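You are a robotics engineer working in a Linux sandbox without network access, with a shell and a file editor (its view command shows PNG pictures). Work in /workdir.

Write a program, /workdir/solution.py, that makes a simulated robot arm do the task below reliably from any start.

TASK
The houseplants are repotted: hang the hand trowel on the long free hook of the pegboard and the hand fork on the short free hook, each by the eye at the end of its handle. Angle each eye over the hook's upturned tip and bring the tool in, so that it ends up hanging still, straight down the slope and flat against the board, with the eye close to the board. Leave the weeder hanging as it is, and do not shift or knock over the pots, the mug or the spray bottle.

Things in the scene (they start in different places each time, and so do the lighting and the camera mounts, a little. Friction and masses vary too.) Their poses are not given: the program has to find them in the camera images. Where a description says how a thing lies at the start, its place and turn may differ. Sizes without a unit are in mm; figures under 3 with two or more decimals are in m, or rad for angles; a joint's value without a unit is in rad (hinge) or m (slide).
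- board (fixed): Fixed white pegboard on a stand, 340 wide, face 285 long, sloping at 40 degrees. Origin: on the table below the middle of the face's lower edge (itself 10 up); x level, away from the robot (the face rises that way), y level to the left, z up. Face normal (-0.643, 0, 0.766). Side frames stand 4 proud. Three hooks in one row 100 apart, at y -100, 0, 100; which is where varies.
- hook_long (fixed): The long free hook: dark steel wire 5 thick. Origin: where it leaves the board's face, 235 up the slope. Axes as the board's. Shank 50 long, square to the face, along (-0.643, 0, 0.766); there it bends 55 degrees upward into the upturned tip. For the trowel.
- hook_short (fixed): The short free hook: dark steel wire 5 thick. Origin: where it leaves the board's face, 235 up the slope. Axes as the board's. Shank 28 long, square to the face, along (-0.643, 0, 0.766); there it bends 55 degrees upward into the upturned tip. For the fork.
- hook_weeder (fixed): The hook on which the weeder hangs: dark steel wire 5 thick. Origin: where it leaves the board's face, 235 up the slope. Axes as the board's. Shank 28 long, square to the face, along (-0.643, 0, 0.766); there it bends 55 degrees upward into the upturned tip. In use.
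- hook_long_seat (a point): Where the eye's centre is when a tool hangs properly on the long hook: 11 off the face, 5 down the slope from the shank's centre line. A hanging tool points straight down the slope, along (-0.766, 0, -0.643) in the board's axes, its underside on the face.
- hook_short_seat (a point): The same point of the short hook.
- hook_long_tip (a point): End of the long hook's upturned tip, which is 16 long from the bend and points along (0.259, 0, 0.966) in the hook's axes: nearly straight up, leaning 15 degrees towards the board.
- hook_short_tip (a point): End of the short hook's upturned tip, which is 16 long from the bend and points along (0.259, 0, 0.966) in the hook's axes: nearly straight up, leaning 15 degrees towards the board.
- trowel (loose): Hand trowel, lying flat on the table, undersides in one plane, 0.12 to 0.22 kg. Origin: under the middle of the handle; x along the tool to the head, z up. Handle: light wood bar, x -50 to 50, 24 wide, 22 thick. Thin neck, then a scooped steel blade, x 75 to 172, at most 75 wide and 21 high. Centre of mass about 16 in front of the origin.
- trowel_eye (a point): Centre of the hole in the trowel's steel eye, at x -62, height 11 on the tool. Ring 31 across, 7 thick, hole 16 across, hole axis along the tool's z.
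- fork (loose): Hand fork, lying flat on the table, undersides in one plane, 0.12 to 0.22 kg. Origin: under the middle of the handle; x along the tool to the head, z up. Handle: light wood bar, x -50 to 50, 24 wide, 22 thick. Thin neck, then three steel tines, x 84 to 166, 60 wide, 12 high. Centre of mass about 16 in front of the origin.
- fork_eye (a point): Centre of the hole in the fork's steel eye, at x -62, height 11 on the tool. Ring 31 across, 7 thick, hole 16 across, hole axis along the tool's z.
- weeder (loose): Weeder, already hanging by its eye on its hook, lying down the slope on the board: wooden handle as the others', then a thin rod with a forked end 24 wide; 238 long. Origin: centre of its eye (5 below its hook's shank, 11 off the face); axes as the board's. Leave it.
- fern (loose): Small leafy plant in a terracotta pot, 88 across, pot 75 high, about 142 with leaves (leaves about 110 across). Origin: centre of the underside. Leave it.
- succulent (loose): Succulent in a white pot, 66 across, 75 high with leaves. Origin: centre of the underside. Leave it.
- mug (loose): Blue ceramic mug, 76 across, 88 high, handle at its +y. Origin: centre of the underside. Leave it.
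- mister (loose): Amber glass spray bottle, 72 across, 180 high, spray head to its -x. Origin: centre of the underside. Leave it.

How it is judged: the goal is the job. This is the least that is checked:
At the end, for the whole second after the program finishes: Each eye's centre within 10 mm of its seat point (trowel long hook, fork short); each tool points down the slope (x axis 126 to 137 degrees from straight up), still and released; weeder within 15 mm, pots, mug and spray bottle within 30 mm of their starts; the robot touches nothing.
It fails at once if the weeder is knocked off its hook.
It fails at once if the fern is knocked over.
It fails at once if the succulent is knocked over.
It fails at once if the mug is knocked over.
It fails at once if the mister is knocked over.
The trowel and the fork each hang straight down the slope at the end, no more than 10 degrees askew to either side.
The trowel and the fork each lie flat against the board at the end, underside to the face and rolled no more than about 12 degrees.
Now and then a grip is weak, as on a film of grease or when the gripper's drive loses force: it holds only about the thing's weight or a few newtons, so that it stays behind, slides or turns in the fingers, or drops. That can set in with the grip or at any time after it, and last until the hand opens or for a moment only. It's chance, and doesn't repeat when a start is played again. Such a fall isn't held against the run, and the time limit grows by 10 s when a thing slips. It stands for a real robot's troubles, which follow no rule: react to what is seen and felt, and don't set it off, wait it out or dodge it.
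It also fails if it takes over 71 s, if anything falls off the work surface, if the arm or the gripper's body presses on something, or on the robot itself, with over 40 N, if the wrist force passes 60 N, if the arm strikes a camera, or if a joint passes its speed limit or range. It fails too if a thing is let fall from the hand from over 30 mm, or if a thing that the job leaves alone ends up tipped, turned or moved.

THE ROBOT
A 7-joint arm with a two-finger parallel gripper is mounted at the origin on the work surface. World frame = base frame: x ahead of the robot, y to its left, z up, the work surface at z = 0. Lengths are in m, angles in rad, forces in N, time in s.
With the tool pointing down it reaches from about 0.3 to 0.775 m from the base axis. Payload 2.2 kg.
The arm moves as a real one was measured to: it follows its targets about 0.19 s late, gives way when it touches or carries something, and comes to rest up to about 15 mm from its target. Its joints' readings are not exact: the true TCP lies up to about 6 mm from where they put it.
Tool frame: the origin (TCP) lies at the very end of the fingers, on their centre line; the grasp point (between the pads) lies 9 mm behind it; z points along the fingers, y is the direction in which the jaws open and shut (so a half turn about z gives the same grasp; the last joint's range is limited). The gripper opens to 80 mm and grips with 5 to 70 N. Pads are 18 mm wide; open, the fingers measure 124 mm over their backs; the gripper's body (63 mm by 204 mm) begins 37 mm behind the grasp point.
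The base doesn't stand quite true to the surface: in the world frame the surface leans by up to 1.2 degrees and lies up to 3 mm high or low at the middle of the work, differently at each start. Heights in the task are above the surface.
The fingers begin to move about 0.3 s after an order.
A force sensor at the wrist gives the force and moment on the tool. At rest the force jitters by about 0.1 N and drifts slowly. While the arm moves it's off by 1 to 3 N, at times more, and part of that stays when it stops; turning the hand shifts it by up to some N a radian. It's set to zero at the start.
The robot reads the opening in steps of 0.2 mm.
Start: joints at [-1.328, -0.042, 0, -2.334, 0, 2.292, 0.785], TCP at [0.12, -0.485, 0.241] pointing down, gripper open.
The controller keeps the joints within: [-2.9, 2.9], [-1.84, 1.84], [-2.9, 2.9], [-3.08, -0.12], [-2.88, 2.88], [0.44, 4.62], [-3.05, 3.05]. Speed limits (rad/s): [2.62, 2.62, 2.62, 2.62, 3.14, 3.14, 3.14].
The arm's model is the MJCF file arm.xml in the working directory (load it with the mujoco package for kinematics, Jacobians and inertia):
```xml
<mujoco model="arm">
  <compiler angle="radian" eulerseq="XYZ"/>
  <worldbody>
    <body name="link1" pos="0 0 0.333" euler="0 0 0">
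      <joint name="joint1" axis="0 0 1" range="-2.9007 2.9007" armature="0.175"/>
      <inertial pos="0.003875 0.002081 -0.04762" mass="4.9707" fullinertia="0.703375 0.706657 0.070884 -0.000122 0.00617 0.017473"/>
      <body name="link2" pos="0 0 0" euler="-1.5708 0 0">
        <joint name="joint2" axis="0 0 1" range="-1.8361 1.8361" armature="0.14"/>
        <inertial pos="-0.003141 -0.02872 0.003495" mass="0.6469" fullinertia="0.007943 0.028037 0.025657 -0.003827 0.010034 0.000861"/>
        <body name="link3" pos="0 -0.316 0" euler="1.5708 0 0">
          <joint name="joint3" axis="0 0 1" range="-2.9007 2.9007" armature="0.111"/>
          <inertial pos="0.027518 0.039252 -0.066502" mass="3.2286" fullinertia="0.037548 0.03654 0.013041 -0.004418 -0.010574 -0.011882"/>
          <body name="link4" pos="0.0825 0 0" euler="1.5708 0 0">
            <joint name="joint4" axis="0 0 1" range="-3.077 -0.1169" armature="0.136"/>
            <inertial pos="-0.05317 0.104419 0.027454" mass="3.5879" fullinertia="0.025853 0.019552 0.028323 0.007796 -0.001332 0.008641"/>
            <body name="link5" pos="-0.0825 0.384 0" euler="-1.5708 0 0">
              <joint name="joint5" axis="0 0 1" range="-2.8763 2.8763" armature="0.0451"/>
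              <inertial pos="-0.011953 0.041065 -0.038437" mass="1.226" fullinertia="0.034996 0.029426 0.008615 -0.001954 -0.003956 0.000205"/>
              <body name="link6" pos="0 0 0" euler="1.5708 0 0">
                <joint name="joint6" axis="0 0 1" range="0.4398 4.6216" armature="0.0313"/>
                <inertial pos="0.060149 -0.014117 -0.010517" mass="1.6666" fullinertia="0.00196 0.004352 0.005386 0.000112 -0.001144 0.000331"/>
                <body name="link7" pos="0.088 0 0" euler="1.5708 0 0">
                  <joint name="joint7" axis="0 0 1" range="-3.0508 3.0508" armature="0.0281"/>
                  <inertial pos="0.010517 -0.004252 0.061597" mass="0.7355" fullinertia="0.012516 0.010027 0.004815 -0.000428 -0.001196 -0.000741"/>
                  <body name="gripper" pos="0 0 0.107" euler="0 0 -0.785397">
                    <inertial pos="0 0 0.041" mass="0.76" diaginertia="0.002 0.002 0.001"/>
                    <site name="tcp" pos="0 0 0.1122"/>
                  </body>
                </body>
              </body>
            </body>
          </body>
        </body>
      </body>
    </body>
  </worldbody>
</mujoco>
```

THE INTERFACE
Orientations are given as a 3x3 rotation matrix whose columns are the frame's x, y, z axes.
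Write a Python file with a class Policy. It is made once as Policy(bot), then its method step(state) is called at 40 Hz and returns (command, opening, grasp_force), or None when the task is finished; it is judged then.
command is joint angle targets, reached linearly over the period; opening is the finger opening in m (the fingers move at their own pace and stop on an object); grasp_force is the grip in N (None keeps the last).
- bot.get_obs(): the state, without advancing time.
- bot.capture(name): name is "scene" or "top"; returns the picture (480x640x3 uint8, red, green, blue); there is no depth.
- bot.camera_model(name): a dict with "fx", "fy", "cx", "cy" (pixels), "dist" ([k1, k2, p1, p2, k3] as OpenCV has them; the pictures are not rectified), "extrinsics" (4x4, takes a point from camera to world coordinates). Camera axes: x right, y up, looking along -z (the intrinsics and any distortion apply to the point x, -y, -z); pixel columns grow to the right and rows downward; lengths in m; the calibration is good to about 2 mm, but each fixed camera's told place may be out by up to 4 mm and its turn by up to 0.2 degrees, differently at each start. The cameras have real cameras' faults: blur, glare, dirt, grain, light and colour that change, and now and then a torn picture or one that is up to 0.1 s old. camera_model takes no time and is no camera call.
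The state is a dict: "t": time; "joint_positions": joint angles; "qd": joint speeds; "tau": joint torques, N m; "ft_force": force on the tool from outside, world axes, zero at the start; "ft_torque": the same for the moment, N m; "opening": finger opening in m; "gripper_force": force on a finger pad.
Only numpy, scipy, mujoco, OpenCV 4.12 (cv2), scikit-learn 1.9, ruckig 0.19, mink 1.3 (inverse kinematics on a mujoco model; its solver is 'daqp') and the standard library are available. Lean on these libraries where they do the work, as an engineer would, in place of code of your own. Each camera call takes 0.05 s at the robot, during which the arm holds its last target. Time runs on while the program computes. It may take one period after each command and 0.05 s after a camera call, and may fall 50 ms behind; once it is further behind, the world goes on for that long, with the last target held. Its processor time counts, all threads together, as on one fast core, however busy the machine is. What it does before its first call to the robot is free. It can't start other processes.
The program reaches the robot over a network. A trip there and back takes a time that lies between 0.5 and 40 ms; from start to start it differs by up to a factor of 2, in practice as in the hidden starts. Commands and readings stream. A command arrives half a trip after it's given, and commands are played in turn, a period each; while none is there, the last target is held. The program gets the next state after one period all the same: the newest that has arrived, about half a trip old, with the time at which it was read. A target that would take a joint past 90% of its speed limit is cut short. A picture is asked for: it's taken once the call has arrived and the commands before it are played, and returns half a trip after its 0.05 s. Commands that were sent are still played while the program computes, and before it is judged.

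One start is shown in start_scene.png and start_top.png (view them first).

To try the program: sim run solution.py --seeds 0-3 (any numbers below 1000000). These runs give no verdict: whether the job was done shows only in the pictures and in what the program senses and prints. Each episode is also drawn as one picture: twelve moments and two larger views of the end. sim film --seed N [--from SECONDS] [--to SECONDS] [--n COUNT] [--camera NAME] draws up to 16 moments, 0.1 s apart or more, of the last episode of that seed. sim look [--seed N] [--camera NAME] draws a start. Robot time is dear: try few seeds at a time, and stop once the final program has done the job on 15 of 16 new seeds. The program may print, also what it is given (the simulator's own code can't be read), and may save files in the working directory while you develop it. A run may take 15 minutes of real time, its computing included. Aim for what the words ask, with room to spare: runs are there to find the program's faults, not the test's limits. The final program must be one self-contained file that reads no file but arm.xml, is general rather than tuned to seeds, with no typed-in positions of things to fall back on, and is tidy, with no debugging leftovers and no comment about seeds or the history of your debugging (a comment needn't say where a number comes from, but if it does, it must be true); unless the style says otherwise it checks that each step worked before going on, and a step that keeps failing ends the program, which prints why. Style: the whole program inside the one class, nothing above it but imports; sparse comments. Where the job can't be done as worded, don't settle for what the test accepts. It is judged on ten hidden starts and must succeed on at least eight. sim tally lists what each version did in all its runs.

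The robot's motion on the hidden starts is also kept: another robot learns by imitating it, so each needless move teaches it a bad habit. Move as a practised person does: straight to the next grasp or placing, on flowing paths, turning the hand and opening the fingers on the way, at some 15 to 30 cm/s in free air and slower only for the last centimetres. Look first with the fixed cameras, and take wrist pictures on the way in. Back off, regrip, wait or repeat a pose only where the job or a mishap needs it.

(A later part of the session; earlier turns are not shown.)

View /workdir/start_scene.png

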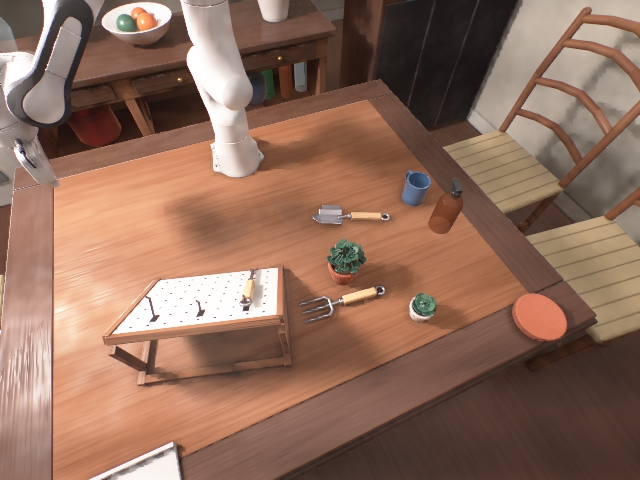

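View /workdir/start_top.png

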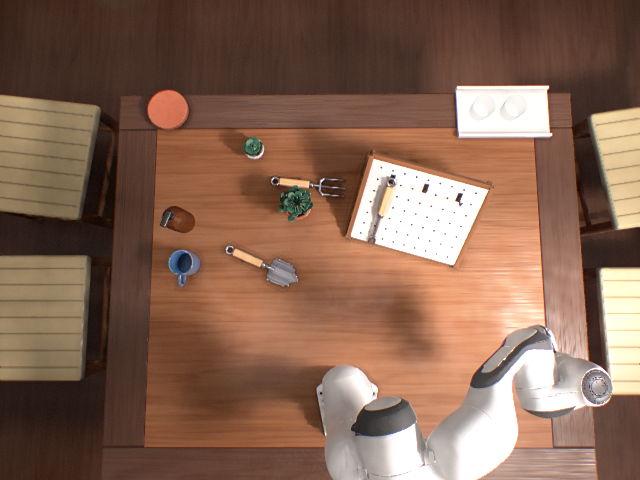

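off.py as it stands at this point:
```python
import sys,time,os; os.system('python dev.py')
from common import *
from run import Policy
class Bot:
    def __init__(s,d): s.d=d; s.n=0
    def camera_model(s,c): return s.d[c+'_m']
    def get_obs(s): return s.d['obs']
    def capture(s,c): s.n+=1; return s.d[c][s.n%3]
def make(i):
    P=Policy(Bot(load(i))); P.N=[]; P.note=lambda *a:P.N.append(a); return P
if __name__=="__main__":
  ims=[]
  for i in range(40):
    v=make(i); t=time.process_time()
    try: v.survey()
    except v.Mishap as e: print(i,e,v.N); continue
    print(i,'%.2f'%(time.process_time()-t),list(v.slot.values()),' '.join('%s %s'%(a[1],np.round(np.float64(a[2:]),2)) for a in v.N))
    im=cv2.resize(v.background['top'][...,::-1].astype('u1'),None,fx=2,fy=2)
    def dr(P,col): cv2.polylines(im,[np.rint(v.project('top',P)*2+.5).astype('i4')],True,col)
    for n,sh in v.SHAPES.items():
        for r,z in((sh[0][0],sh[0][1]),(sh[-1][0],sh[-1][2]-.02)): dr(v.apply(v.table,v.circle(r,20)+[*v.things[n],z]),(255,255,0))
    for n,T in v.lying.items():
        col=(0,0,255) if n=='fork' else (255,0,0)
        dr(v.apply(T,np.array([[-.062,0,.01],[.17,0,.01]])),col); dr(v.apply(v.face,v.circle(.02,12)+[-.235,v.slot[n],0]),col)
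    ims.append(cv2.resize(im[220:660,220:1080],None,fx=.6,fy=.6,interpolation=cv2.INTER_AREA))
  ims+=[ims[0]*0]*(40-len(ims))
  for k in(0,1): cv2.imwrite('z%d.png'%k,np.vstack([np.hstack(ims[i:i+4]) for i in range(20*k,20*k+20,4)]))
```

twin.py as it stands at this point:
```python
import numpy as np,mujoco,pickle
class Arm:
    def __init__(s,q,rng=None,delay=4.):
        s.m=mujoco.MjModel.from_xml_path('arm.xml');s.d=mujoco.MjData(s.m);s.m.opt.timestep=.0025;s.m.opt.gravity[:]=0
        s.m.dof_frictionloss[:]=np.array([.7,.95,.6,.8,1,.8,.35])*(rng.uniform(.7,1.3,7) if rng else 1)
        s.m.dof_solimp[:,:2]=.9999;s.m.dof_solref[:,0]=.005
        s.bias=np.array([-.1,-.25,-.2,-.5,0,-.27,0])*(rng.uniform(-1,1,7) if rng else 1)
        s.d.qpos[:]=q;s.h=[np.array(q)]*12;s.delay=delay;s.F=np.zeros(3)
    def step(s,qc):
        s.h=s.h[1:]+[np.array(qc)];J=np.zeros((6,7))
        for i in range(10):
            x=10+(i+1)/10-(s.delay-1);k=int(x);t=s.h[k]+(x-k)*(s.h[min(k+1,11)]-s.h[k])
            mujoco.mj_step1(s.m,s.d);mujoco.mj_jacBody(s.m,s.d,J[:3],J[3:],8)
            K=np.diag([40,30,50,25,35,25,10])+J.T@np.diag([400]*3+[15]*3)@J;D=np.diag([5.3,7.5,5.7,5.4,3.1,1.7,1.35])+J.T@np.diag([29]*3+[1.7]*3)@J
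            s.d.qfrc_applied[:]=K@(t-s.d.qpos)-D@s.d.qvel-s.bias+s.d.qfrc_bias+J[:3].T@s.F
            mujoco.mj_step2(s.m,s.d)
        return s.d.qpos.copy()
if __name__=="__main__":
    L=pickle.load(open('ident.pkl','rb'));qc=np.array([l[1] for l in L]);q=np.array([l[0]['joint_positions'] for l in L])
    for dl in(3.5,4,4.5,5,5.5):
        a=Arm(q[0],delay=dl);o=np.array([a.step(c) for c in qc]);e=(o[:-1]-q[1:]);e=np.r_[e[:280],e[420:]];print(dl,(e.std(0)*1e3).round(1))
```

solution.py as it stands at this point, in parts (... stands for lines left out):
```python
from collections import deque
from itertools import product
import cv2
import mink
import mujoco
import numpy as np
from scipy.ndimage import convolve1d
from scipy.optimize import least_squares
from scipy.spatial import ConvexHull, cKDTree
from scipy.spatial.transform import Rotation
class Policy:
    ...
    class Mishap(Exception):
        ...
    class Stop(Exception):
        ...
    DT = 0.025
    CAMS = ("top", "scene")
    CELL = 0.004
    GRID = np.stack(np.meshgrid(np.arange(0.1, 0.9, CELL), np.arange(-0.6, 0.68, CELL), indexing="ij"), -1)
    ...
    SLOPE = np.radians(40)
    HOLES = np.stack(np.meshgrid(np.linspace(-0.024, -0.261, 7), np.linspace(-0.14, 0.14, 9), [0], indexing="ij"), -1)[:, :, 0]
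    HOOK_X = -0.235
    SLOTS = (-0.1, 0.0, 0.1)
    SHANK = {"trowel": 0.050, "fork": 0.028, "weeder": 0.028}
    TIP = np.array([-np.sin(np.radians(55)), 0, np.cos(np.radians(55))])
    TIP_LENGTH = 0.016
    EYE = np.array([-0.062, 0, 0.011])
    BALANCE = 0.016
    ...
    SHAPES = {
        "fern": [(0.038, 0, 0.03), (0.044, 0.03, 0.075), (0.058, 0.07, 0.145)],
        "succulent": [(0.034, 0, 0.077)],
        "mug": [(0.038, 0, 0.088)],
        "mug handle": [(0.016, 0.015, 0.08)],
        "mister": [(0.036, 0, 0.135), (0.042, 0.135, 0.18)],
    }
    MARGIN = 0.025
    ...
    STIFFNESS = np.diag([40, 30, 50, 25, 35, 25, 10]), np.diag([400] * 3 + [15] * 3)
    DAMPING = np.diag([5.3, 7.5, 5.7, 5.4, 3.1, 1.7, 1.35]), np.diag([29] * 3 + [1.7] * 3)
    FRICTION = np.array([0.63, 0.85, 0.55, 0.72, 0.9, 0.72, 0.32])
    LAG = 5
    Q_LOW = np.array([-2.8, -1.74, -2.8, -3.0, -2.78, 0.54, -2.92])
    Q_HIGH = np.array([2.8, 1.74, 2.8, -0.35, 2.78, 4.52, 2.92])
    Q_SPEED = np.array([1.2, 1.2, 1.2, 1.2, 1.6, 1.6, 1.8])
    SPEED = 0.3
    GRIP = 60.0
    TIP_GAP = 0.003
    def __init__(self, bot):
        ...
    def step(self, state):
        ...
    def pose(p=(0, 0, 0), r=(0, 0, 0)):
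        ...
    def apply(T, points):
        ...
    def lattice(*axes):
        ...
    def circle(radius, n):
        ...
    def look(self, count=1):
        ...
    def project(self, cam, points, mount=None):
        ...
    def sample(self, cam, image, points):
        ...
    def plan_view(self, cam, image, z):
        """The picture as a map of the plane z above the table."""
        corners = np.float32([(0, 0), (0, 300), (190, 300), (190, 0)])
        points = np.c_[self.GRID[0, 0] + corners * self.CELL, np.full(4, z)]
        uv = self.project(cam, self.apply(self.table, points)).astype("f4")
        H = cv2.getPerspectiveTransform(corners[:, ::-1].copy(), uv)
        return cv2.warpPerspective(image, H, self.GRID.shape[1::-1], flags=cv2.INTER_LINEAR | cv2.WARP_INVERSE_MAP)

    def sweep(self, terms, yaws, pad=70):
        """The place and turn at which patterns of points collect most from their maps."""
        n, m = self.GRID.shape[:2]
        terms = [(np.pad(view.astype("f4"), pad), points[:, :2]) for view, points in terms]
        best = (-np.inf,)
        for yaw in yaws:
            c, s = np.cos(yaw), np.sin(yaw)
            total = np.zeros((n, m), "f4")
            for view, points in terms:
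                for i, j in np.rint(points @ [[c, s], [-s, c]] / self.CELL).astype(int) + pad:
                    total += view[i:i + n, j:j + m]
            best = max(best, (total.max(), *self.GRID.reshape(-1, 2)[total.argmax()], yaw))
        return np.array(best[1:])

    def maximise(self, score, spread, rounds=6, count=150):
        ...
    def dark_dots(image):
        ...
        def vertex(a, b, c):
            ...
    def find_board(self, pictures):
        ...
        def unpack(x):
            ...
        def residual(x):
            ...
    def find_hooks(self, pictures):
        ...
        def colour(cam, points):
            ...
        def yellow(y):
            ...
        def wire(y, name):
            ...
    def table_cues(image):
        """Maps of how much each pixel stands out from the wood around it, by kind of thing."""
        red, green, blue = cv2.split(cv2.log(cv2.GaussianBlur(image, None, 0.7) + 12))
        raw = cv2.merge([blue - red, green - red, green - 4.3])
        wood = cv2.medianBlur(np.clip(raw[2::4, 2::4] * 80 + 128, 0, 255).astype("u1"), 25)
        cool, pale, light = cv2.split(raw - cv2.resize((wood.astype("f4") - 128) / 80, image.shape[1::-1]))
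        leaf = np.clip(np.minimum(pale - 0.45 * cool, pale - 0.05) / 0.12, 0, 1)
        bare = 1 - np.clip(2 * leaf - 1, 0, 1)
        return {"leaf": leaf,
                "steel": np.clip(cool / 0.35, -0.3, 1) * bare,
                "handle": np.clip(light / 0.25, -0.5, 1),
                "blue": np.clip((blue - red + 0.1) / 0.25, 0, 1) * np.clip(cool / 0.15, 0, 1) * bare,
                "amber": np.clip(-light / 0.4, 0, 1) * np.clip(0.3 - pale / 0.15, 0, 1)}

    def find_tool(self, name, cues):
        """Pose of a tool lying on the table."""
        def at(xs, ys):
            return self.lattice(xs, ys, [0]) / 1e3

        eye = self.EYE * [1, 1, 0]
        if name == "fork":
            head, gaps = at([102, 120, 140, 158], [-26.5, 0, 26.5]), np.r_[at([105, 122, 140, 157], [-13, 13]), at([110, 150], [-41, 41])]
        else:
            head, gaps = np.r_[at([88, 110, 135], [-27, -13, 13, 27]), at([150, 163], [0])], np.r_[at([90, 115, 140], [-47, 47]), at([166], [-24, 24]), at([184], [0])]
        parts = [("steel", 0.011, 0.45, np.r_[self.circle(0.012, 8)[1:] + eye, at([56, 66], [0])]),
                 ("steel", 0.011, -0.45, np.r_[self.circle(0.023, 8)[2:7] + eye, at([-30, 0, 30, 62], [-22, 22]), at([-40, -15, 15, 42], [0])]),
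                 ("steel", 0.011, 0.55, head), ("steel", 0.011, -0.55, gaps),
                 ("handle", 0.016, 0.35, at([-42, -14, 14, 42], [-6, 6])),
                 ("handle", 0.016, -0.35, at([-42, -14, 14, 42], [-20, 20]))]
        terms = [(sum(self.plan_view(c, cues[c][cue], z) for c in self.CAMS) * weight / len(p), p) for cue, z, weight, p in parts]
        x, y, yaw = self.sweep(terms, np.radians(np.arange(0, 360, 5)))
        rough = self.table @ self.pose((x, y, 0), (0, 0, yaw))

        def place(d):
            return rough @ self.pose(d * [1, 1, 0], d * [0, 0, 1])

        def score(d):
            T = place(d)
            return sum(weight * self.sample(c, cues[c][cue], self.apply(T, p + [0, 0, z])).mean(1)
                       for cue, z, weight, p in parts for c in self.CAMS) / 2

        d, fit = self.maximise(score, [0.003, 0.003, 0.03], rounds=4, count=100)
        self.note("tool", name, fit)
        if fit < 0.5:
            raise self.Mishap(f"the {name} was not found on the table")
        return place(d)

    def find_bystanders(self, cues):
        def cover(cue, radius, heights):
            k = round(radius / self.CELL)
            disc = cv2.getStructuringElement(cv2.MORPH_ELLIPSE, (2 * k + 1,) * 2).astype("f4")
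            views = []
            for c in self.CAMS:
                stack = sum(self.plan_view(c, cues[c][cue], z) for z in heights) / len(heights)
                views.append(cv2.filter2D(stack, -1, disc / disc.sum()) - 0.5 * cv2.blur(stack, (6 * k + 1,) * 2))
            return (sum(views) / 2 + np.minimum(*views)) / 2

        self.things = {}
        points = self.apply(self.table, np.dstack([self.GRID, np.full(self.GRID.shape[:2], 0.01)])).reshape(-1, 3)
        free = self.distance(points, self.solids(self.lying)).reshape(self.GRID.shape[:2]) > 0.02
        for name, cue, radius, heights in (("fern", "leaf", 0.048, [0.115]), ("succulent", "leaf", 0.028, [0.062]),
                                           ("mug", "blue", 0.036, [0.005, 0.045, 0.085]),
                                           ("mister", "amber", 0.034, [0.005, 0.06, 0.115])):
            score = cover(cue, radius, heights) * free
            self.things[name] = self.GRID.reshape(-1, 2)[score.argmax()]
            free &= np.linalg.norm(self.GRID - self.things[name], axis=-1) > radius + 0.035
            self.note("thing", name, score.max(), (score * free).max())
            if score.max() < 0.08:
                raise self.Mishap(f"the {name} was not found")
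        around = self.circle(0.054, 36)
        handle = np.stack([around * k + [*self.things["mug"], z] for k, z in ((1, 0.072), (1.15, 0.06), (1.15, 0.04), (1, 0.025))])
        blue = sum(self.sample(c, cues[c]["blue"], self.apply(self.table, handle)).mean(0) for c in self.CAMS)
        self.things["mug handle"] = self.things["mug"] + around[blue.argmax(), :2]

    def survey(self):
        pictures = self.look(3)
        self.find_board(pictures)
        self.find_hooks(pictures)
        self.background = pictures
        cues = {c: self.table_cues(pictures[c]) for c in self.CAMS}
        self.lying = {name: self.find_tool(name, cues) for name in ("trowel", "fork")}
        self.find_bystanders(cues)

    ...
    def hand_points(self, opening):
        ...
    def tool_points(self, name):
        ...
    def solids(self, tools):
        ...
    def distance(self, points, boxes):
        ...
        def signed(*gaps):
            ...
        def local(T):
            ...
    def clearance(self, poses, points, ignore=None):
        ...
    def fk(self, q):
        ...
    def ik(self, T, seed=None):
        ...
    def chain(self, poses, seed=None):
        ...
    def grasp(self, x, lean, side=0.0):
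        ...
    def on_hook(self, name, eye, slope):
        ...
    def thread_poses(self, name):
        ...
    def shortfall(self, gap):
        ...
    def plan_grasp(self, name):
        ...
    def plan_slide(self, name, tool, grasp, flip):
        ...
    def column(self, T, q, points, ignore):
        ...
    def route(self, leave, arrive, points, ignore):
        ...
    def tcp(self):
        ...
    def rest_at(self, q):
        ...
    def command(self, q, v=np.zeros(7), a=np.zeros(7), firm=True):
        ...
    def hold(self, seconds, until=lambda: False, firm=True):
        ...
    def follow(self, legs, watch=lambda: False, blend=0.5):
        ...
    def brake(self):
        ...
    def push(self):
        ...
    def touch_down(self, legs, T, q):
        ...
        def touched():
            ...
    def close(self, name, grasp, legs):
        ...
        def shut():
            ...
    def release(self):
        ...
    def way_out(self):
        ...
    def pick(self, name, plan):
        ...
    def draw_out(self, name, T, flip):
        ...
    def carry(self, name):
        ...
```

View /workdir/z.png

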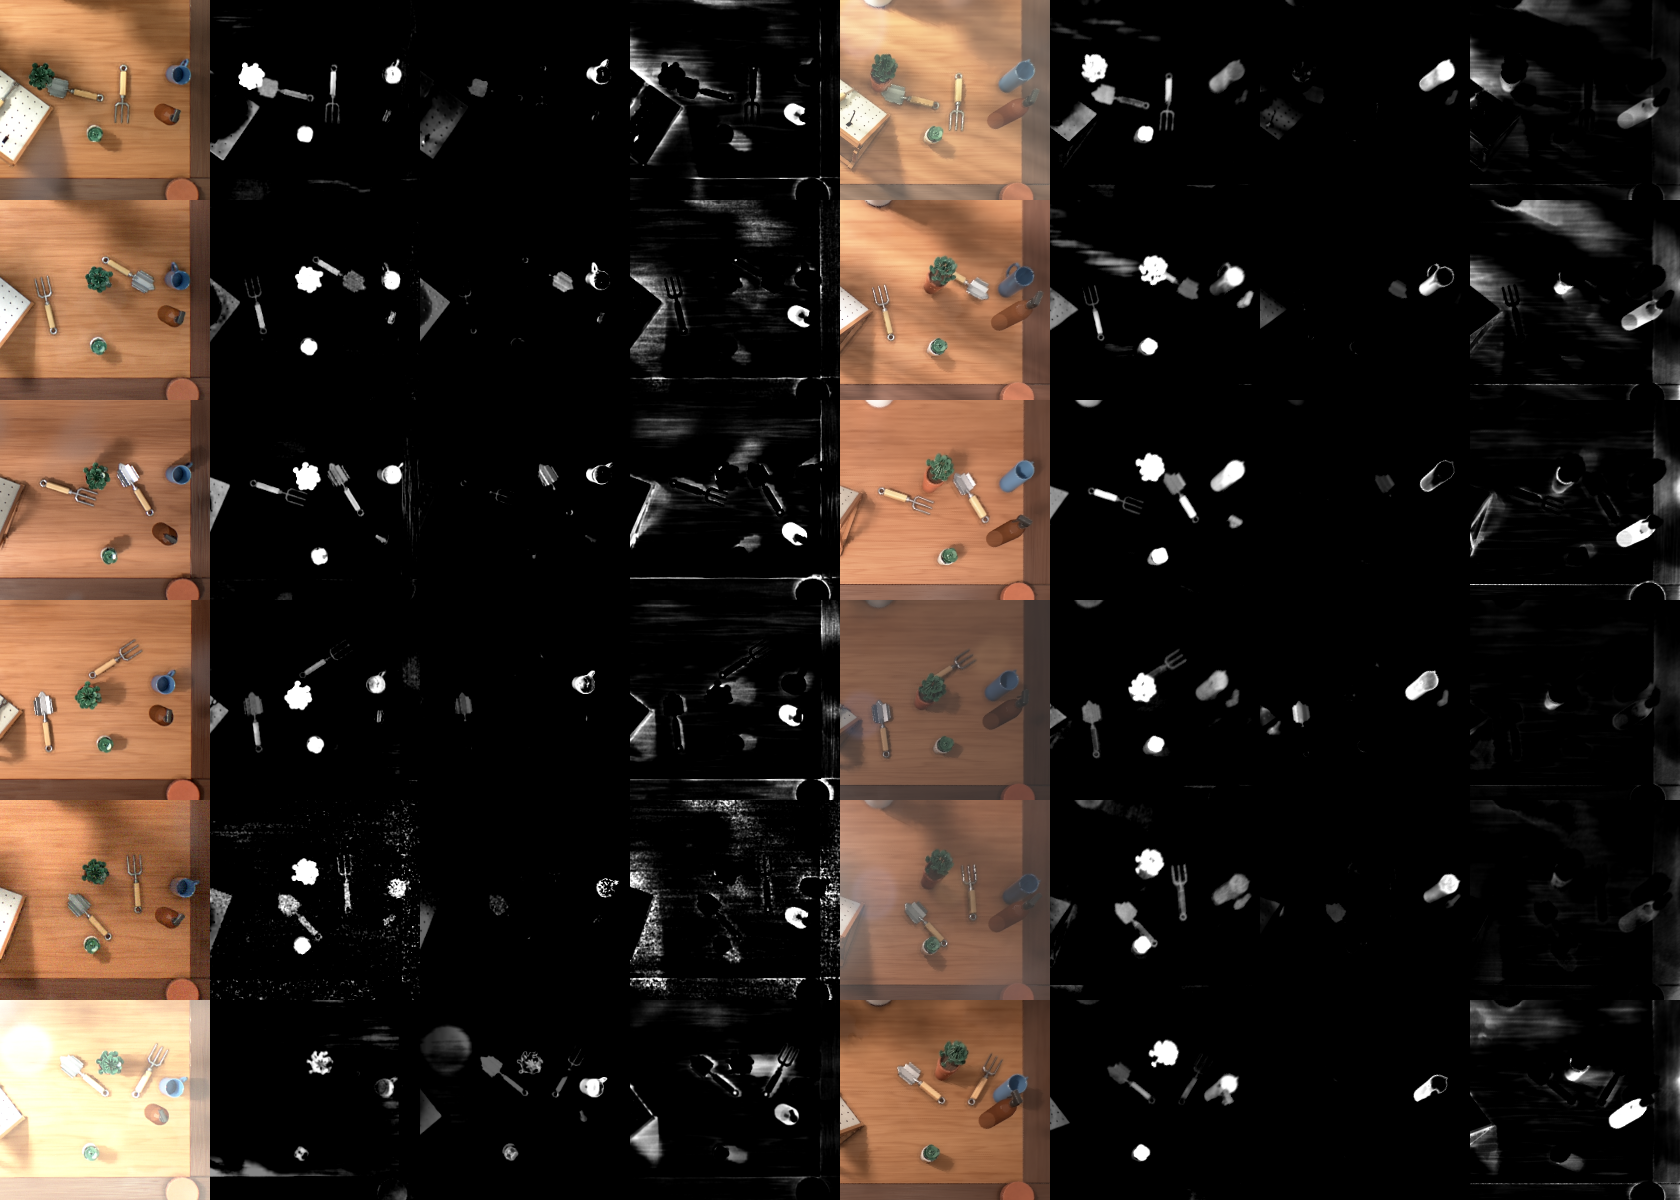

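```bash
cd /workdir; cat > ed.py <<'E'
def sub(a,b,fn='solution.py'):
    s=open(fn).read(); assert s.count(a)==1,(s.count(a),a); open(fn,'w').write(s.replace(a,b))
def between(a,b,new,fn='solution.py'):
    s=open(fn).read(); i=s.index(a); j=s.index(b,i) if b else len(s); open(fn,'w').write(s[:i]+new+s[j:])
E
python - <<'E'
from ed import *
between('        leaf = np.clip(np.minimum(pale','    def find_tool','''        leaf = np.clip(np.minimum(green - red + 0.02, green - blue) / 0.1, 0, 1)
        dark = np.clip(-light / 0.4, 0, 1)
        return {"leaf": leaf,
                "steel": np.clip(cool / 0.35, -0.3, 1) * (1 - np.clip(2 * leaf - 1, 0, 1)),
                "handle": np.clip(light / 0.25, -0.5, 1),
                "blue": np.clip(np.minimum((blue - red + 0.08) / 0.2, cool / 0.15), 0, 1) * (1 - leaf),
                "amber": dark * np.clip(0.3 - pale / 0.15, 0, 1),
                "black": dark * np.clip(cool / 0.2, 0, 1) * (1 - leaf)}

''')
sub('def sweep(self, terms, yaws, pad=70):','def sweep(self, terms, yaws, allowed=1, pad=70):')
sub('            best = max(best, (total.max()','            total *= allowed\n            best = max(best, (total.max()')
sub('''    def find_tool(self, name, cues):
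        """Pose of a tool lying on the table."""''','''    def find_tool(self, name, cues, other=None):
        """Quality of fit and pose of a tool lying on the table, away from the pose other."""''')
sub('''        x, y, yaw = self.sweep(terms, np.radians(np.arange(0, 360, 5)))''','''        allowed = 1 if other is None else np.linalg.norm(self.GRID - other[:2, 3], axis=-1) > 0.03
        x, y, yaw = self.sweep(terms, np.radians(np.arange(0, 360, 5)), allowed)''')
sub('''        return place(d)

''','''        return fit, place(d)

    def find_tools(self, cues):
        found = {name: self.find_tool(name, cues) for name in ("trowel", "fork") if name not in self.hung}
        if len(found) == 2:
            worse, better = sorted(found, key=lambda name: found[name][0])
            if np.linalg.norm((found[worse][1] - found[better][1])[:3, 3]) < 0.03:
                found[worse] = self.find_tool(worse, cues, found[better][1])
        self.lying = {name: T for name, (_, T) in found.items()}

''')
sub('''        self.lying = {name: self.find_tool(name, cues) for name in ("trowel", "fork")}''','        self.find_tools(cues)')
between('        for name, cue, radius, heights in (("fern"','            self.things[name] = self.GRID','''        scores = {"fern": cover("leaf", 0.048, [0.115]),
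                  "succulent": cover("leaf", 0.028, [0.062]),
                  "mug": cover("blue", 0.036, [0.005, 0.045, 0.085]),
                  "mister": cover("amber", 0.034, [0.005, 0.06, 0.115]) + 0.6 * cover("black", 0.014, [0.165])}
        for name, score in scores.items():
            score = score * free
''')
sub('> radius + 0.035','> self.SHAPES[name][0][0] + 0.035')
sub('''        blue = sum(self.sample(c, cues[c]["blue"], self.apply(self.table, handle)).mean(0) for c in self.CAMS)''','''        blue = np.prod([self.sample(c, cues[c]["blue"], self.apply(self.table, handle)).mean(0) + 0.05 for c in self.CAMS], 0)''')
E
python off.py
```

View /workdir/z1.png

```text
0 0.54 [0.0, -0.1, 0.1] trowel [1.3] fork [1.35] fern [0.42 0.33] succulent [0.91 0.12] mug [0.86 0.27] mister [1.05 0.24]
1 0.57 [-0.1, 0.1, 0.0] trowel [1.34] fork [1.27] fern [0.73 0.32] succulent [0.91 0.2 ] mug [0.84 0.14] mister [0.89 0.16]
2 0.53 [-0.1, 0.1, 0.0] trowel [1.23] fork [1.31] fern [0.78 0.32] succulent [0.91 0.18] mug [0.86 0.26] mister [1.05 0.23]
3 0.54 [-0.1, 0.1, 0.0] trowel [1.34] fork [1.37] fern [0.77 0.32] succulent [0.9  0.16] mug [0.84 0.11] mister [0.67 0.27]
4 0.62 [0.0, -0.1, 0.1] trowel [1.43] fork [1.34] fern [0.73 0.32] succulent [0.88 0.18] mug [0.82 0.14] mister [0.95 0.26]
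5 0.60 [0.0, 0.1, -0.1] trowel [1.44] fork [1.41] fern [0.74 0.31] succulent [0.87 0.16] mug [0.85 0.2 ] mister [1.13 0.44]
6 0.76 [0.0, 0.1, -0.1] trowel [1.34] fork [1.29] fern [0.72 0.31] succulent [0.88 0.16] mug [0.86 0.15] mister [1.16 0.23]
7 0.54 [0.1, 0.0, -0.1] trowel [1.43] fork [1.32] fern [0.71 0.29] succulent [0.82 0.17] mug [0.87 0.11] mister [0.87 0.2 ]
8 0.50 [-0.1, 0.0, 0.1] trowel [1.37] fork [1.18] fern [0.78 0.31] succulent [0.88 0.19] mug [0.86 0.19] mister [1.12 0.28]
9 0.56 [-0.1, 0.0, 0.1] trowel [1.44] fork [1.29] fern [0.71 0.28] succulent [0.78 0.14] mug [0.8  0.13] mister [1.05 0.37]
10 0.51 [0.0, 0.1, -0.1] trowel [1.35] fork [1.3] fern [0.76 0.32] succulent [0.89 0.17] mug [0.86 0.25] mister [1.11 0.23]
11 0.49 [0.1, -0.1, 0.0] trowel [1.08] fork [1.12] fern [0.71 0.29] succulent [0.74 0.21] mug [0.76 0.17] mister [0.87 0.32]
12 0.48 [-0.1, 0.1, 0.0] trowel [1.12] fork [1.33] fern [0.72 0.3 ] succulent [0.88 0.12] mug [0.8  0.17] mister [0.94 0.26]
13 0.58 [-0.1, 0.0, 0.1] trowel [1.41] fork [1.35] fern [0.8  0.32] succulent [0.89 0.22] mug [0.86 0.15] mister [1.02 0.24]
14 0.75 [0.0, 0.1, -0.1] trowel [1.41] fork [1.28] fern [0.74 0.3 ] succulent [0.89 0.13] mug [0.82 0.17] mister [1.09 0.26]
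15 0.73 [0.0, -0.1, 0.1] trowel [1.37] fork [1.32] fern [0.77 0.31] succulent [0.91 0.18] mug [0.81 0.11] mister [0.82 0.24]
16 0.74 [-0.1, 0.1, 0.0] trowel [1.32] fork [1.28] fern [0.62 0.3 ] succulent [0.86 0.13] mug [0.61 0.15] mister [0.46 0.17]
17 0.72 [0.0, 0.1, -0.1] trowel [1.45] fork [1.04] fern [0.77 0.32] succulent [0.91 0.12] mug [0.87 0.19] mister [1.1  0.17]
18 0.74 [-0.1, 0.0, 0.1] trowel [1.17] fork [1.31] fern [0.76 0.32] succulent [0.9  0.12] mug [0.79 0.17] mister [0.98 0.37]
19 0.71 [-0.1, 0.1, 0.0] trowel [1.51] fork [1.01] fork [0.84] fern [0.76 0.31] succulent [0.9  0.09] mug [0.85 0.19] mister [1.16 0.36]
20 0.71 [0.0, 0.1, -0.1] trowel [1.46] fork [1.21] fern [0.71 0.26] succulent [0.72 0.19] mug [0.86 0.17] mister [1.13 0.24]
21 0.75 [0.1, 0.0, -0.1] trowel [1.33] fork [0.99] fern [0.76 0.3 ] succulent [0.85 0.13] mug [0.84 0.16] mister [0.53 0.16]
22 0.74 [0.0, -0.1, 0.1] trowel [1.34] fork [1.43] fern [0.75 0.28] succulent [0.8  0.16] mug [0.87 0.23] mister [1.15 0.29]
23 0.76 [0.1, -0.1, 0.0] trowel [1.43] fork [1.39] fern [0.79 0.33] succulent [0.9 0.2] mug [0.84 0.16] mister [1.09 0.25]
24 0.78 [0.1, -0.1, 0.0] trowel [1.37] fork [1.36] fern [0.75 0.3 ] succulent [0.88 0.19] mug [0.83 0.14] mister [0.93 0.26]
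25 0.57 [0.0, 0.1, -0.1] trowel [1.4] fork [1.24] fern [0.72 0.3 ] succulent [0.88 0.08] mug [0.77 0.16] mister [0.68 0.16]
26 0.54 [0.1, -0.1, 0.0] trowel [1.39] fork [1.38] fern [0.73 0.29] succulent [0.79 0.19] mug [0.89 0.26] mister [1.14 0.25]
27 0.65 [-0.1, 0.1, 0.0] trowel [1.22] fork [1.45] trowel [1.19] fern [0.72 0.31] succulent [0.88 0.12] mug [0.86 0.27] mister [1.11 0.35]
28 0.62 [0.1, 0.0, -0.1] trowel [1.44] fork [1.23] fern [0.78 0.32] succulent [0.89 0.22] mug [0.86 0.14] mister [1.1  0.23]
29 0.58 [0.1, -0.1, 0.0] trowel [1.39] fork [1.11] fern [0.7  0.29] succulent [0.85 0.17] mug [0.83 0.23] mister [0.57 0.16]
30 0.62 [-0.1, 0.0, 0.1] trowel [1.2] fork [1.44] trowel [1.] fern [0.71 0.31] succulent [0.88 0.08] mug [0.78 0.13] mister [0.78 0.42]
31 0.64 [0.1, 0.0, -0.1] trowel [1.47] fork [1.29] fern [0.76 0.31] succulent [0.87 0.19] mug [0.87 0.22] mister [0.94 0.27]
32 0.61 [0.0, 0.1, -0.1] trowel [1.4] fork [1.36] fern [0.75 0.31] succulent [0.88 0.26] mug [0.86 0.15] mister [1.14 0.27]
33 0.62 [0.1, 0.0, -0.1] trowel [1.17] fork [1.4] trowel [1.] fern [0.79 0.29] succulent [0.82 0.11] mug [0.87 0.23] mister [1.08 0.26]
34 0.48 [0.0, -0.1, 0.1] trowel [1.41] fork [1.34] fern [0.71 0.28] succulent [0.82 0.07] mug [0.76 0.08] mister [1.16 0.31]
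35 0.48 [-0.1, 0.1, 0.0] trowel [1.33] fork [1.32] fern [0.75 0.29] succulent [0.88 0.06] mug [0.85 0.2 ] mister [1.15 0.28]
36 0.47 [0.1, -0.1, 0.0] trowel [1.41] fork [1.41] fern [0.72 0.18] succulent [0.54 0.19] mug [0.84 0.16] mister [0.99 0.24]
37 0.48 [0.0, -0.1, 0.1] trowel [1.28] fork [1.33] fern [0.69 0.29] succulent [0.79 0.18] mug [0.83 0.17] mister [1.18 0.26]
38 0.48 [-0.1, 0.1, 0.0] trowel [1.23] fork [1.3] fern [0.74 0.31] succulent [0.89 0.14] mug [0.81 0.17] mister [0.73 0.5 ]
39 0.47 [0.1, 0.0, -0.1] trowel [1.22] fork [1.2] fern [0.75 0.34] succulent [0.9 0.2] mug [0.85 0.15] mister [0.8  0.18]
```

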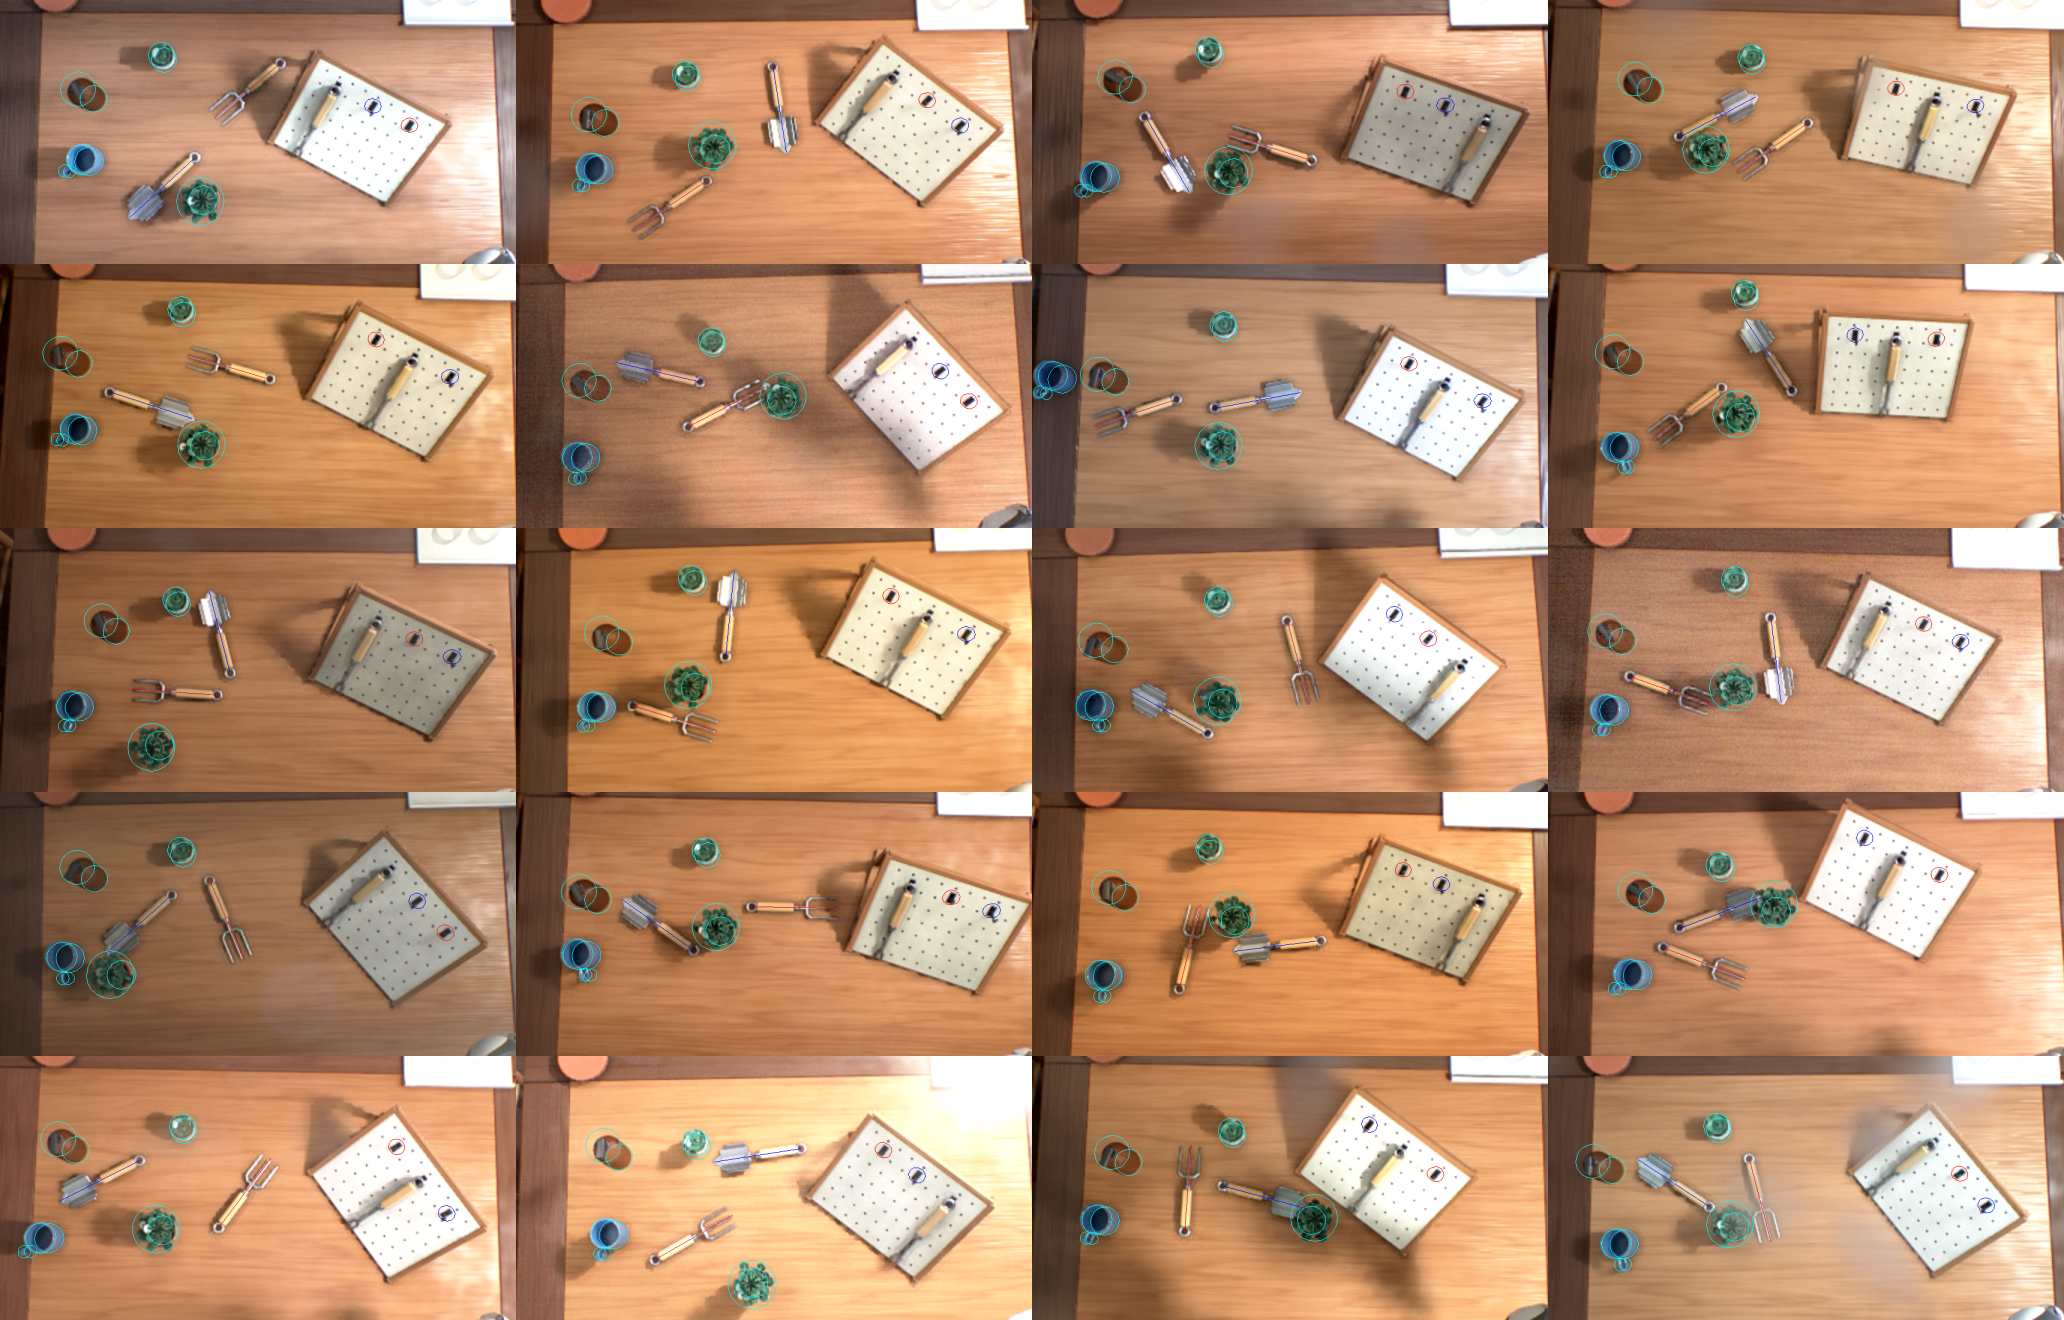

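```bash
cd /workdir; python - <<'E'
from ed import *
sub('def cover(cue, radius, heights):','def cover(cue, radius, heights, strict=0.5):')
sub('return (sum(views) / 2 + np.minimum(*views)) / 2','return (1 - strict) * sum(views) / 2 + strict * np.minimum(*views)')
sub('cover("leaf", 0.048, [0.115])','cover("leaf", 0.048, [0.115], strict=0)')
E
cat > dry.py <<'E'
from off import *
from twin import Arm
import multiprocessing as mp,io,contextlib
def dry(i,shuffle=None):
    P=make(i); P.QUIET=True; st=dict(P.state); a=Arm(st['joint_positions'],np.random.default_rng(i),5); o=.08; oq=[.08]*12
    P.keep=lambda *a:None
    P.sight=lambda name,T,*a,**k:(T,1.)
    P.sight_held=lambda name,*a,**k:P.tcp()@np.linalg.inv(P.held)
    if shuffle: shuffle(P)
    t=0; cpu=[]; worst={}; buf=io.StringIO(); vmax=0; prev=st['joint_positions']
    while t<70:
        c=time.process_time()
        with contextlib.redirect_stdout(buf): r=P.step(st)
        c=time.process_time()-c
        if c>.03: cpu.append(round(c,2))
        if r is None: break
        vmax=max(vmax,(abs(r[0]-prev)*40/[2.62,2.62,2.62,2.62,3.14,3.14,3.14]).max()); prev=r[0]
        q=a.step(r[0]); T=P.fk(q); t+=.025
        z=P.apply(np.linalg.inv(P.table)@T,np.array([[.009,0,0],[-.009,0,0]]))[:,2].min(); a.F[2]=max(0,-z)*8000
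        oq=oq[1:]+[r[1]]; o=max(.024,o+np.clip(oq[0]-o,-.0025,.0025))
        st=dict(st,t=t,joint_positions=q,opening=o,ft_force=a.F.copy())
        h=P.apply(T,P.hand_points(o)); w=P.distance(h,P.solids({})[:1] if T[2,3]<.06 else []).min(); worst['hand']=min(worst.get('hand',1),w)
        if P.held is not None and T[2,3]>.02: worst['tool']=min(worst.get('tool',1),P.distance(P.apply(T@np.linalg.inv(P.held),P.tool_points([n for n in P.N if n[0]=='grasp'][-1][1] if not hasattr(P,'name') else P.name)),[]).min())
    N=' | '.join(' '.join(str(x if isinstance(x,str) else np.round(x,3)) for x in n[1:]) for n in P.N if n[0] in('grasp','slide') or n[0]=='route' and n[2]<0)
    return '%d t=%.1f v=%.2f %s cpu%s %s %s'%(i,t,vmax,{k:int(v*1e3) for k,v in worst.items()},cpu,N,buf.getvalue())
if __name__=="__main__":
    with mp.Pool(4) as p: print('\n'.join(p.map(dry,range(40))))
E
export OMP_NUM_THREADS=1; python dry.py
```

```text
0 t=24.9 v=0.95 {'hand': 38, 'tool': 28} cpu[0.79, 0.04] trowel 0.016 0.0 0.0 0.0 0.041 | fork 0.016 0.0 0.0 0.0 0.047 Stopped at 24.9 s: a pose is out of reach

1 t=30.9 v=0.74 {'hand': 12, 'tool': 65} cpu[0.8, 0.04, 0.04] trowel -0.034 -12.0 -0.016 9.694 0.015 | [ 0.015 -0.045  0.   ] 2.088 | fork 0.016 0.0 0.0 0.0 0.075 
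2 t=26.5 v=0.84 {'hand': 13, 'tool': 6} cpu[0.82] trowel -0.012 0.0 0.0 0.933 0.028 | fork 0.044 0.0 -0.016 4.393 0.016 | 4 -0.011 
3 t=30.2 v=0.61 {'hand': 0, 'tool': 24} cpu[0.7, 0.07, 0.03, 0.03] trowel 0.006 0.0 0.0 0.409 0.023 | fork -0.042 -25.0 -0.016 23.976 0.001 | [-0.015 -0.045  0.   ] 1.581 | 12 -0.002 
4 t=26.8 v=0.87 {'hand': 2, 'tool': 41} cpu[0.79, 0.04] trowel 0.044 12.0 0.016 14.509 0.005 | fork 0.016 0.0 0.0 0.0 0.037 
5 t=36.7 v=1.67 {'hand': 8, 'tool': 10} cpu[0.82, 0.04, 0.05, 0.03] trowel -0.042 -50.0 0.016 15.489 0.008 | [0.    0.075 0.   ] 2.502 | fork -0.042 -40.0 0.0 6.278 0.031 | [0.015 0.06  0.   ] 4.953 
6 t=12.2 v=0.91 {'hand': 24, 'tool': 64} cpu[0.6] trowel -0.012 0.0 -0.008 1.6 0.025 | fork 0.036 0.0 0.0 0.721 0.024 Stopped at 12.2 s: a pose is out of reach

7 t=27.2 v=0.68 {'hand': 19, 'tool': 46} cpu[0.6] trowel 0.026 12.0 0.016 2.627 0.022 | fork 0.016 0.0 -0.016 1.333 0.028 
8 t=30.4 v=0.94 {'hand': -2, 'tool': 23} cpu[0.55] trowel -0.042 -50.0 0.0 16.055 0.006 | [-0.12  0.03  0.  ] 13.689 | fork 0.016 0.0 0.0 0.0 0.027 
9 t=27.0 v=0.77 {'hand': 16, 'tool': 37} cpu[0.74, 0.03] trowel 0.044 0.0 0.0 1.4 0.021 | fork -0.042 -12.0 0.0 5.789 0.026 | [-0.03  -0.045  0.   ] 1.803 Stopped at 27.0 s: a pose is out of reach

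10 t=29.8 v=1.00 {'hand': 1, 'tool': 26} cpu[0.65] trowel -0.042 -25.0 0.0 13.969 0.008 | [0.015 0.045 0.   ] 18.57 | fork 0.016 0.0 0.0 0.0 0.07 
11 t=12.5 v=0.55 {'hand': -7, 'tool': 100} cpu[0.66, 0.04] trowel -0.034 -40.0 0.016 21.892 0.002 | [0.    0.075 0.   ] 2.5 Stopped at 12.5 s: a pose is out of reach

12 t=35.6 v=0.90 {'hand': 0, 'tool': -25} cpu[0.61, 0.03, 0.03] trowel -0.042 -25.0 0.0 9.385 0.014 | [0.045 0.105 0.   ] 32.424 | fork -0.042 0.0 0.0 5.58 0.031 | [-0.03 -0.03  0.  ] 1.414 
13 t=25.0 v=0.92 {'hand': 28, 'tool': -7} cpu[0.81, 0.04] trowel -0.004 0.0 0.0 0.667 0.031 | fork 0.016 0.0 0.0 0.0 0.091 
14 t=13.9 v=0.57 {'hand': 24, 'tool': 32} cpu[0.58, 0.04] trowel -0.012 0.0 0.0 0.933 0.027 | fork 0.044 0.0 0.0 0.933 0.026 | 4 -0.028 Stopped at 13.9 s: no clear way was found

15 t=25.9 v=1.11 {'hand': 21, 'tool': 17} cpu[0.82, 0.04] trowel -0.012 0.0 0.016 2.616 0.021 | fork 0.016 0.0 0.0 0.0 0.05 
16 t=8.7 v=0.61 {'hand': 18, 'tool': 22} cpu[0.78] trowel 0.044 12.0 0.0 2.051 0.021 Stopped at 8.7 s: a pose is out of reach

17 t=0.0 v=0.00 {} cpu[0.83]  Stopped at 0.0 s: no grasp on the trowel is clear and within reach

18 t=22.1 v=0.76 {'hand': 18, 'tool': 34} cpu[0.81, 0.03] trowel 0.044 24.0 0.0 2.814 0.021 | fork -0.012 0.0 0.0 0.933 0.027 Stopped at 22.1 s: a pose is out of reach

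19 t=27.5 v=0.61 {'hand': 15, 'tool': 54} cpu[0.93, 0.04, 0.04] trowel -0.042 -25.0 0.0 6.036 0.024 | [-0.03  0.09  0.  ] 3.162 | fork -0.042 -25.0 0.0 6.754 0.02 | [ 0.03 -0.09  0.  ] 4.143 Stopped at 27.5 s: a pose is out of reach

20 t=30.4 v=0.75 {'hand': -8, 'tool': 23} cpu[0.8, 0.04, 0.04] trowel -0.042 -50.0 0.0 19.709 0.003 | [-0.015 -0.09   0.   ] 3.087 | fork 0.044 24.0 -0.016 3.824 0.023 
21 t=25.1 v=0.82 {'hand': 26, 'tool': 19} cpu[0.82, 0.04] trowel 0.016 0.0 0.0 0.0 0.027 | fork 0.016 0.0 0.0 0.0 0.046 Stopped at 25.1 s: a pose is out of reach

22 t=26.0 v=0.85 {'hand': 21, 'tool': 26} cpu[0.77] trowel 0.016 0.0 0.0 0.0 0.035 | fork 0.016 0.0 0.0 0.053 0.024 
23 t=0.0 v=0.00 {} cpu[0.71]  Stopped at 0.0 s: no grasp on the trowel is clear and within reach

24 t=27.7 v=0.95 {'hand': 46, 'tool': 24} cpu[0.74] trowel 0.016 0.0 0.0 0.0 0.049 | fork 0.016 0.0 0.0 0.0 0.1 | 8 -0.001 
25 t=28.1 v=0.92 {'hand': 20, 'tool': -1} cpu[0.57, 0.04] trowel 0.016 0.0 0.0 0.331 0.022 | fork 0.016 0.0 0.0 0.0 0.052 
26 t=27.9 v=0.82 {'hand': 20, 'tool': 31} cpu[0.68, 0.05] trowel 0.044 12.0 0.0 1.631 0.026 | fork -0.012 0.0 0.0 0.933 0.027 
27 t=9.1 v=0.63 {'hand': 20, 'tool': 21} cpu[0.96] trowel 0.036 12.0 0.0 1.365 0.025 | 12 -0.005 Stopped at 9.1 s: a pose is out of reach

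28 t=8.8 v=0.60 {'hand': 75, 'tool': 21} cpu[0.78] trowel 0.016 0.0 0.0 0.0 0.064 Stopped at 8.8 s: a pose is out of reach

29 t=25.7 v=0.79 {'hand': 25, 'tool': 33} cpu[0.82, 0.05] trowel 0.016 0.0 0.0 0.0 0.05 | fork -0.042 0.0 0.0 5.58 0.03 | 4 -0.009 | [ 0.   -0.09  0.  ] 3.0 Stopped at 25.7 s: a pose is out of reach

30 t=23.6 v=0.60 {'hand': 20, 'tool': 19} cpu[0.69] trowel 0.044 12.0 0.0 1.632 0.025 | fork -0.042 0.0 0.0 5.58 0.025 | [-0.045 -0.015  0.   ] 1.588 Stopped at 23.6 s: a pose is out of reach

31 t=27.2 v=0.89 {'hand': 10, 'tool': 18} cpu[0.6] trowel 0.006 0.0 0.0 0.333 0.029 | fork 0.026 0.0 0.0 0.333 0.027 | 8 -0.008 | 12 -0.004 
32 t=22.2 v=0.56 {'hand': 18, 'tool': 5} cpu[0.77, 0.03, 0.03] trowel 0.016 0.0 0.0 0.0 0.039 | fork 0.016 0.0 0.0 0.0 0.1 Stopped at 22.2 s: a pose is out of reach

33 t=28.8 v=0.65 {'hand': 18, 'tool': 19} cpu[0.85, 0.04] trowel 0.026 0.0 0.0 0.333 0.026 | 12 -0.001 | fork 0.016 0.0 0.0 0.0 0.068 
34 t=25.8 v=0.95 {'hand': 37, 'tool': 5} cpu[0.76, 0.05] trowel 0.016 0.0 0.0 0.0 0.055 | fork 0.016 0.0 0.0 0.0 0.045 | 8 -0.005 
35 t=25.9 v=0.78 {'hand': 22, 'tool': 6} cpu[0.78, 0.04] trowel 0.006 0.0 0.0 0.333 0.026 | 12 -0.006 | fork 0.016 0.0 0.0 0.0 0.047 
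36 t=28.9 v=0.67 {'hand': 16, 'tool': 22} cpu[0.74] trowel -0.012 0.0 0.0 1.432 0.021 | 12 -0.003 | fork 0.016 0.0 0.0 0.0 0.1 
37 t=27.2 v=0.69 {'hand': 38, 'tool': 21} cpu[0.55] trowel 0.016 0.0 0.0 0.0 0.056 | fork 0.016 0.0 0.0 0.0 0.074 
38 t=20.8 v=0.85 {'hand': 19, 'tool': -28} cpu[0.58] trowel 0.016 12.0 0.0 0.698 0.044 | fork 0.016 0.0 0.0 0.0 0.058 Stopped at 20.8 s: a pose is out of reach

39 t=24.6 v=0.60 {'hand': 27, 'tool': 11} cpu[0.64, 0.03] trowel 0.016 0.0 0.0 0.0 0.052 | 12 -0.001 | fork -0.012 0.0 0.0 0.933 0.028 Stopped at 24.6 s: a pose is out of reach
```

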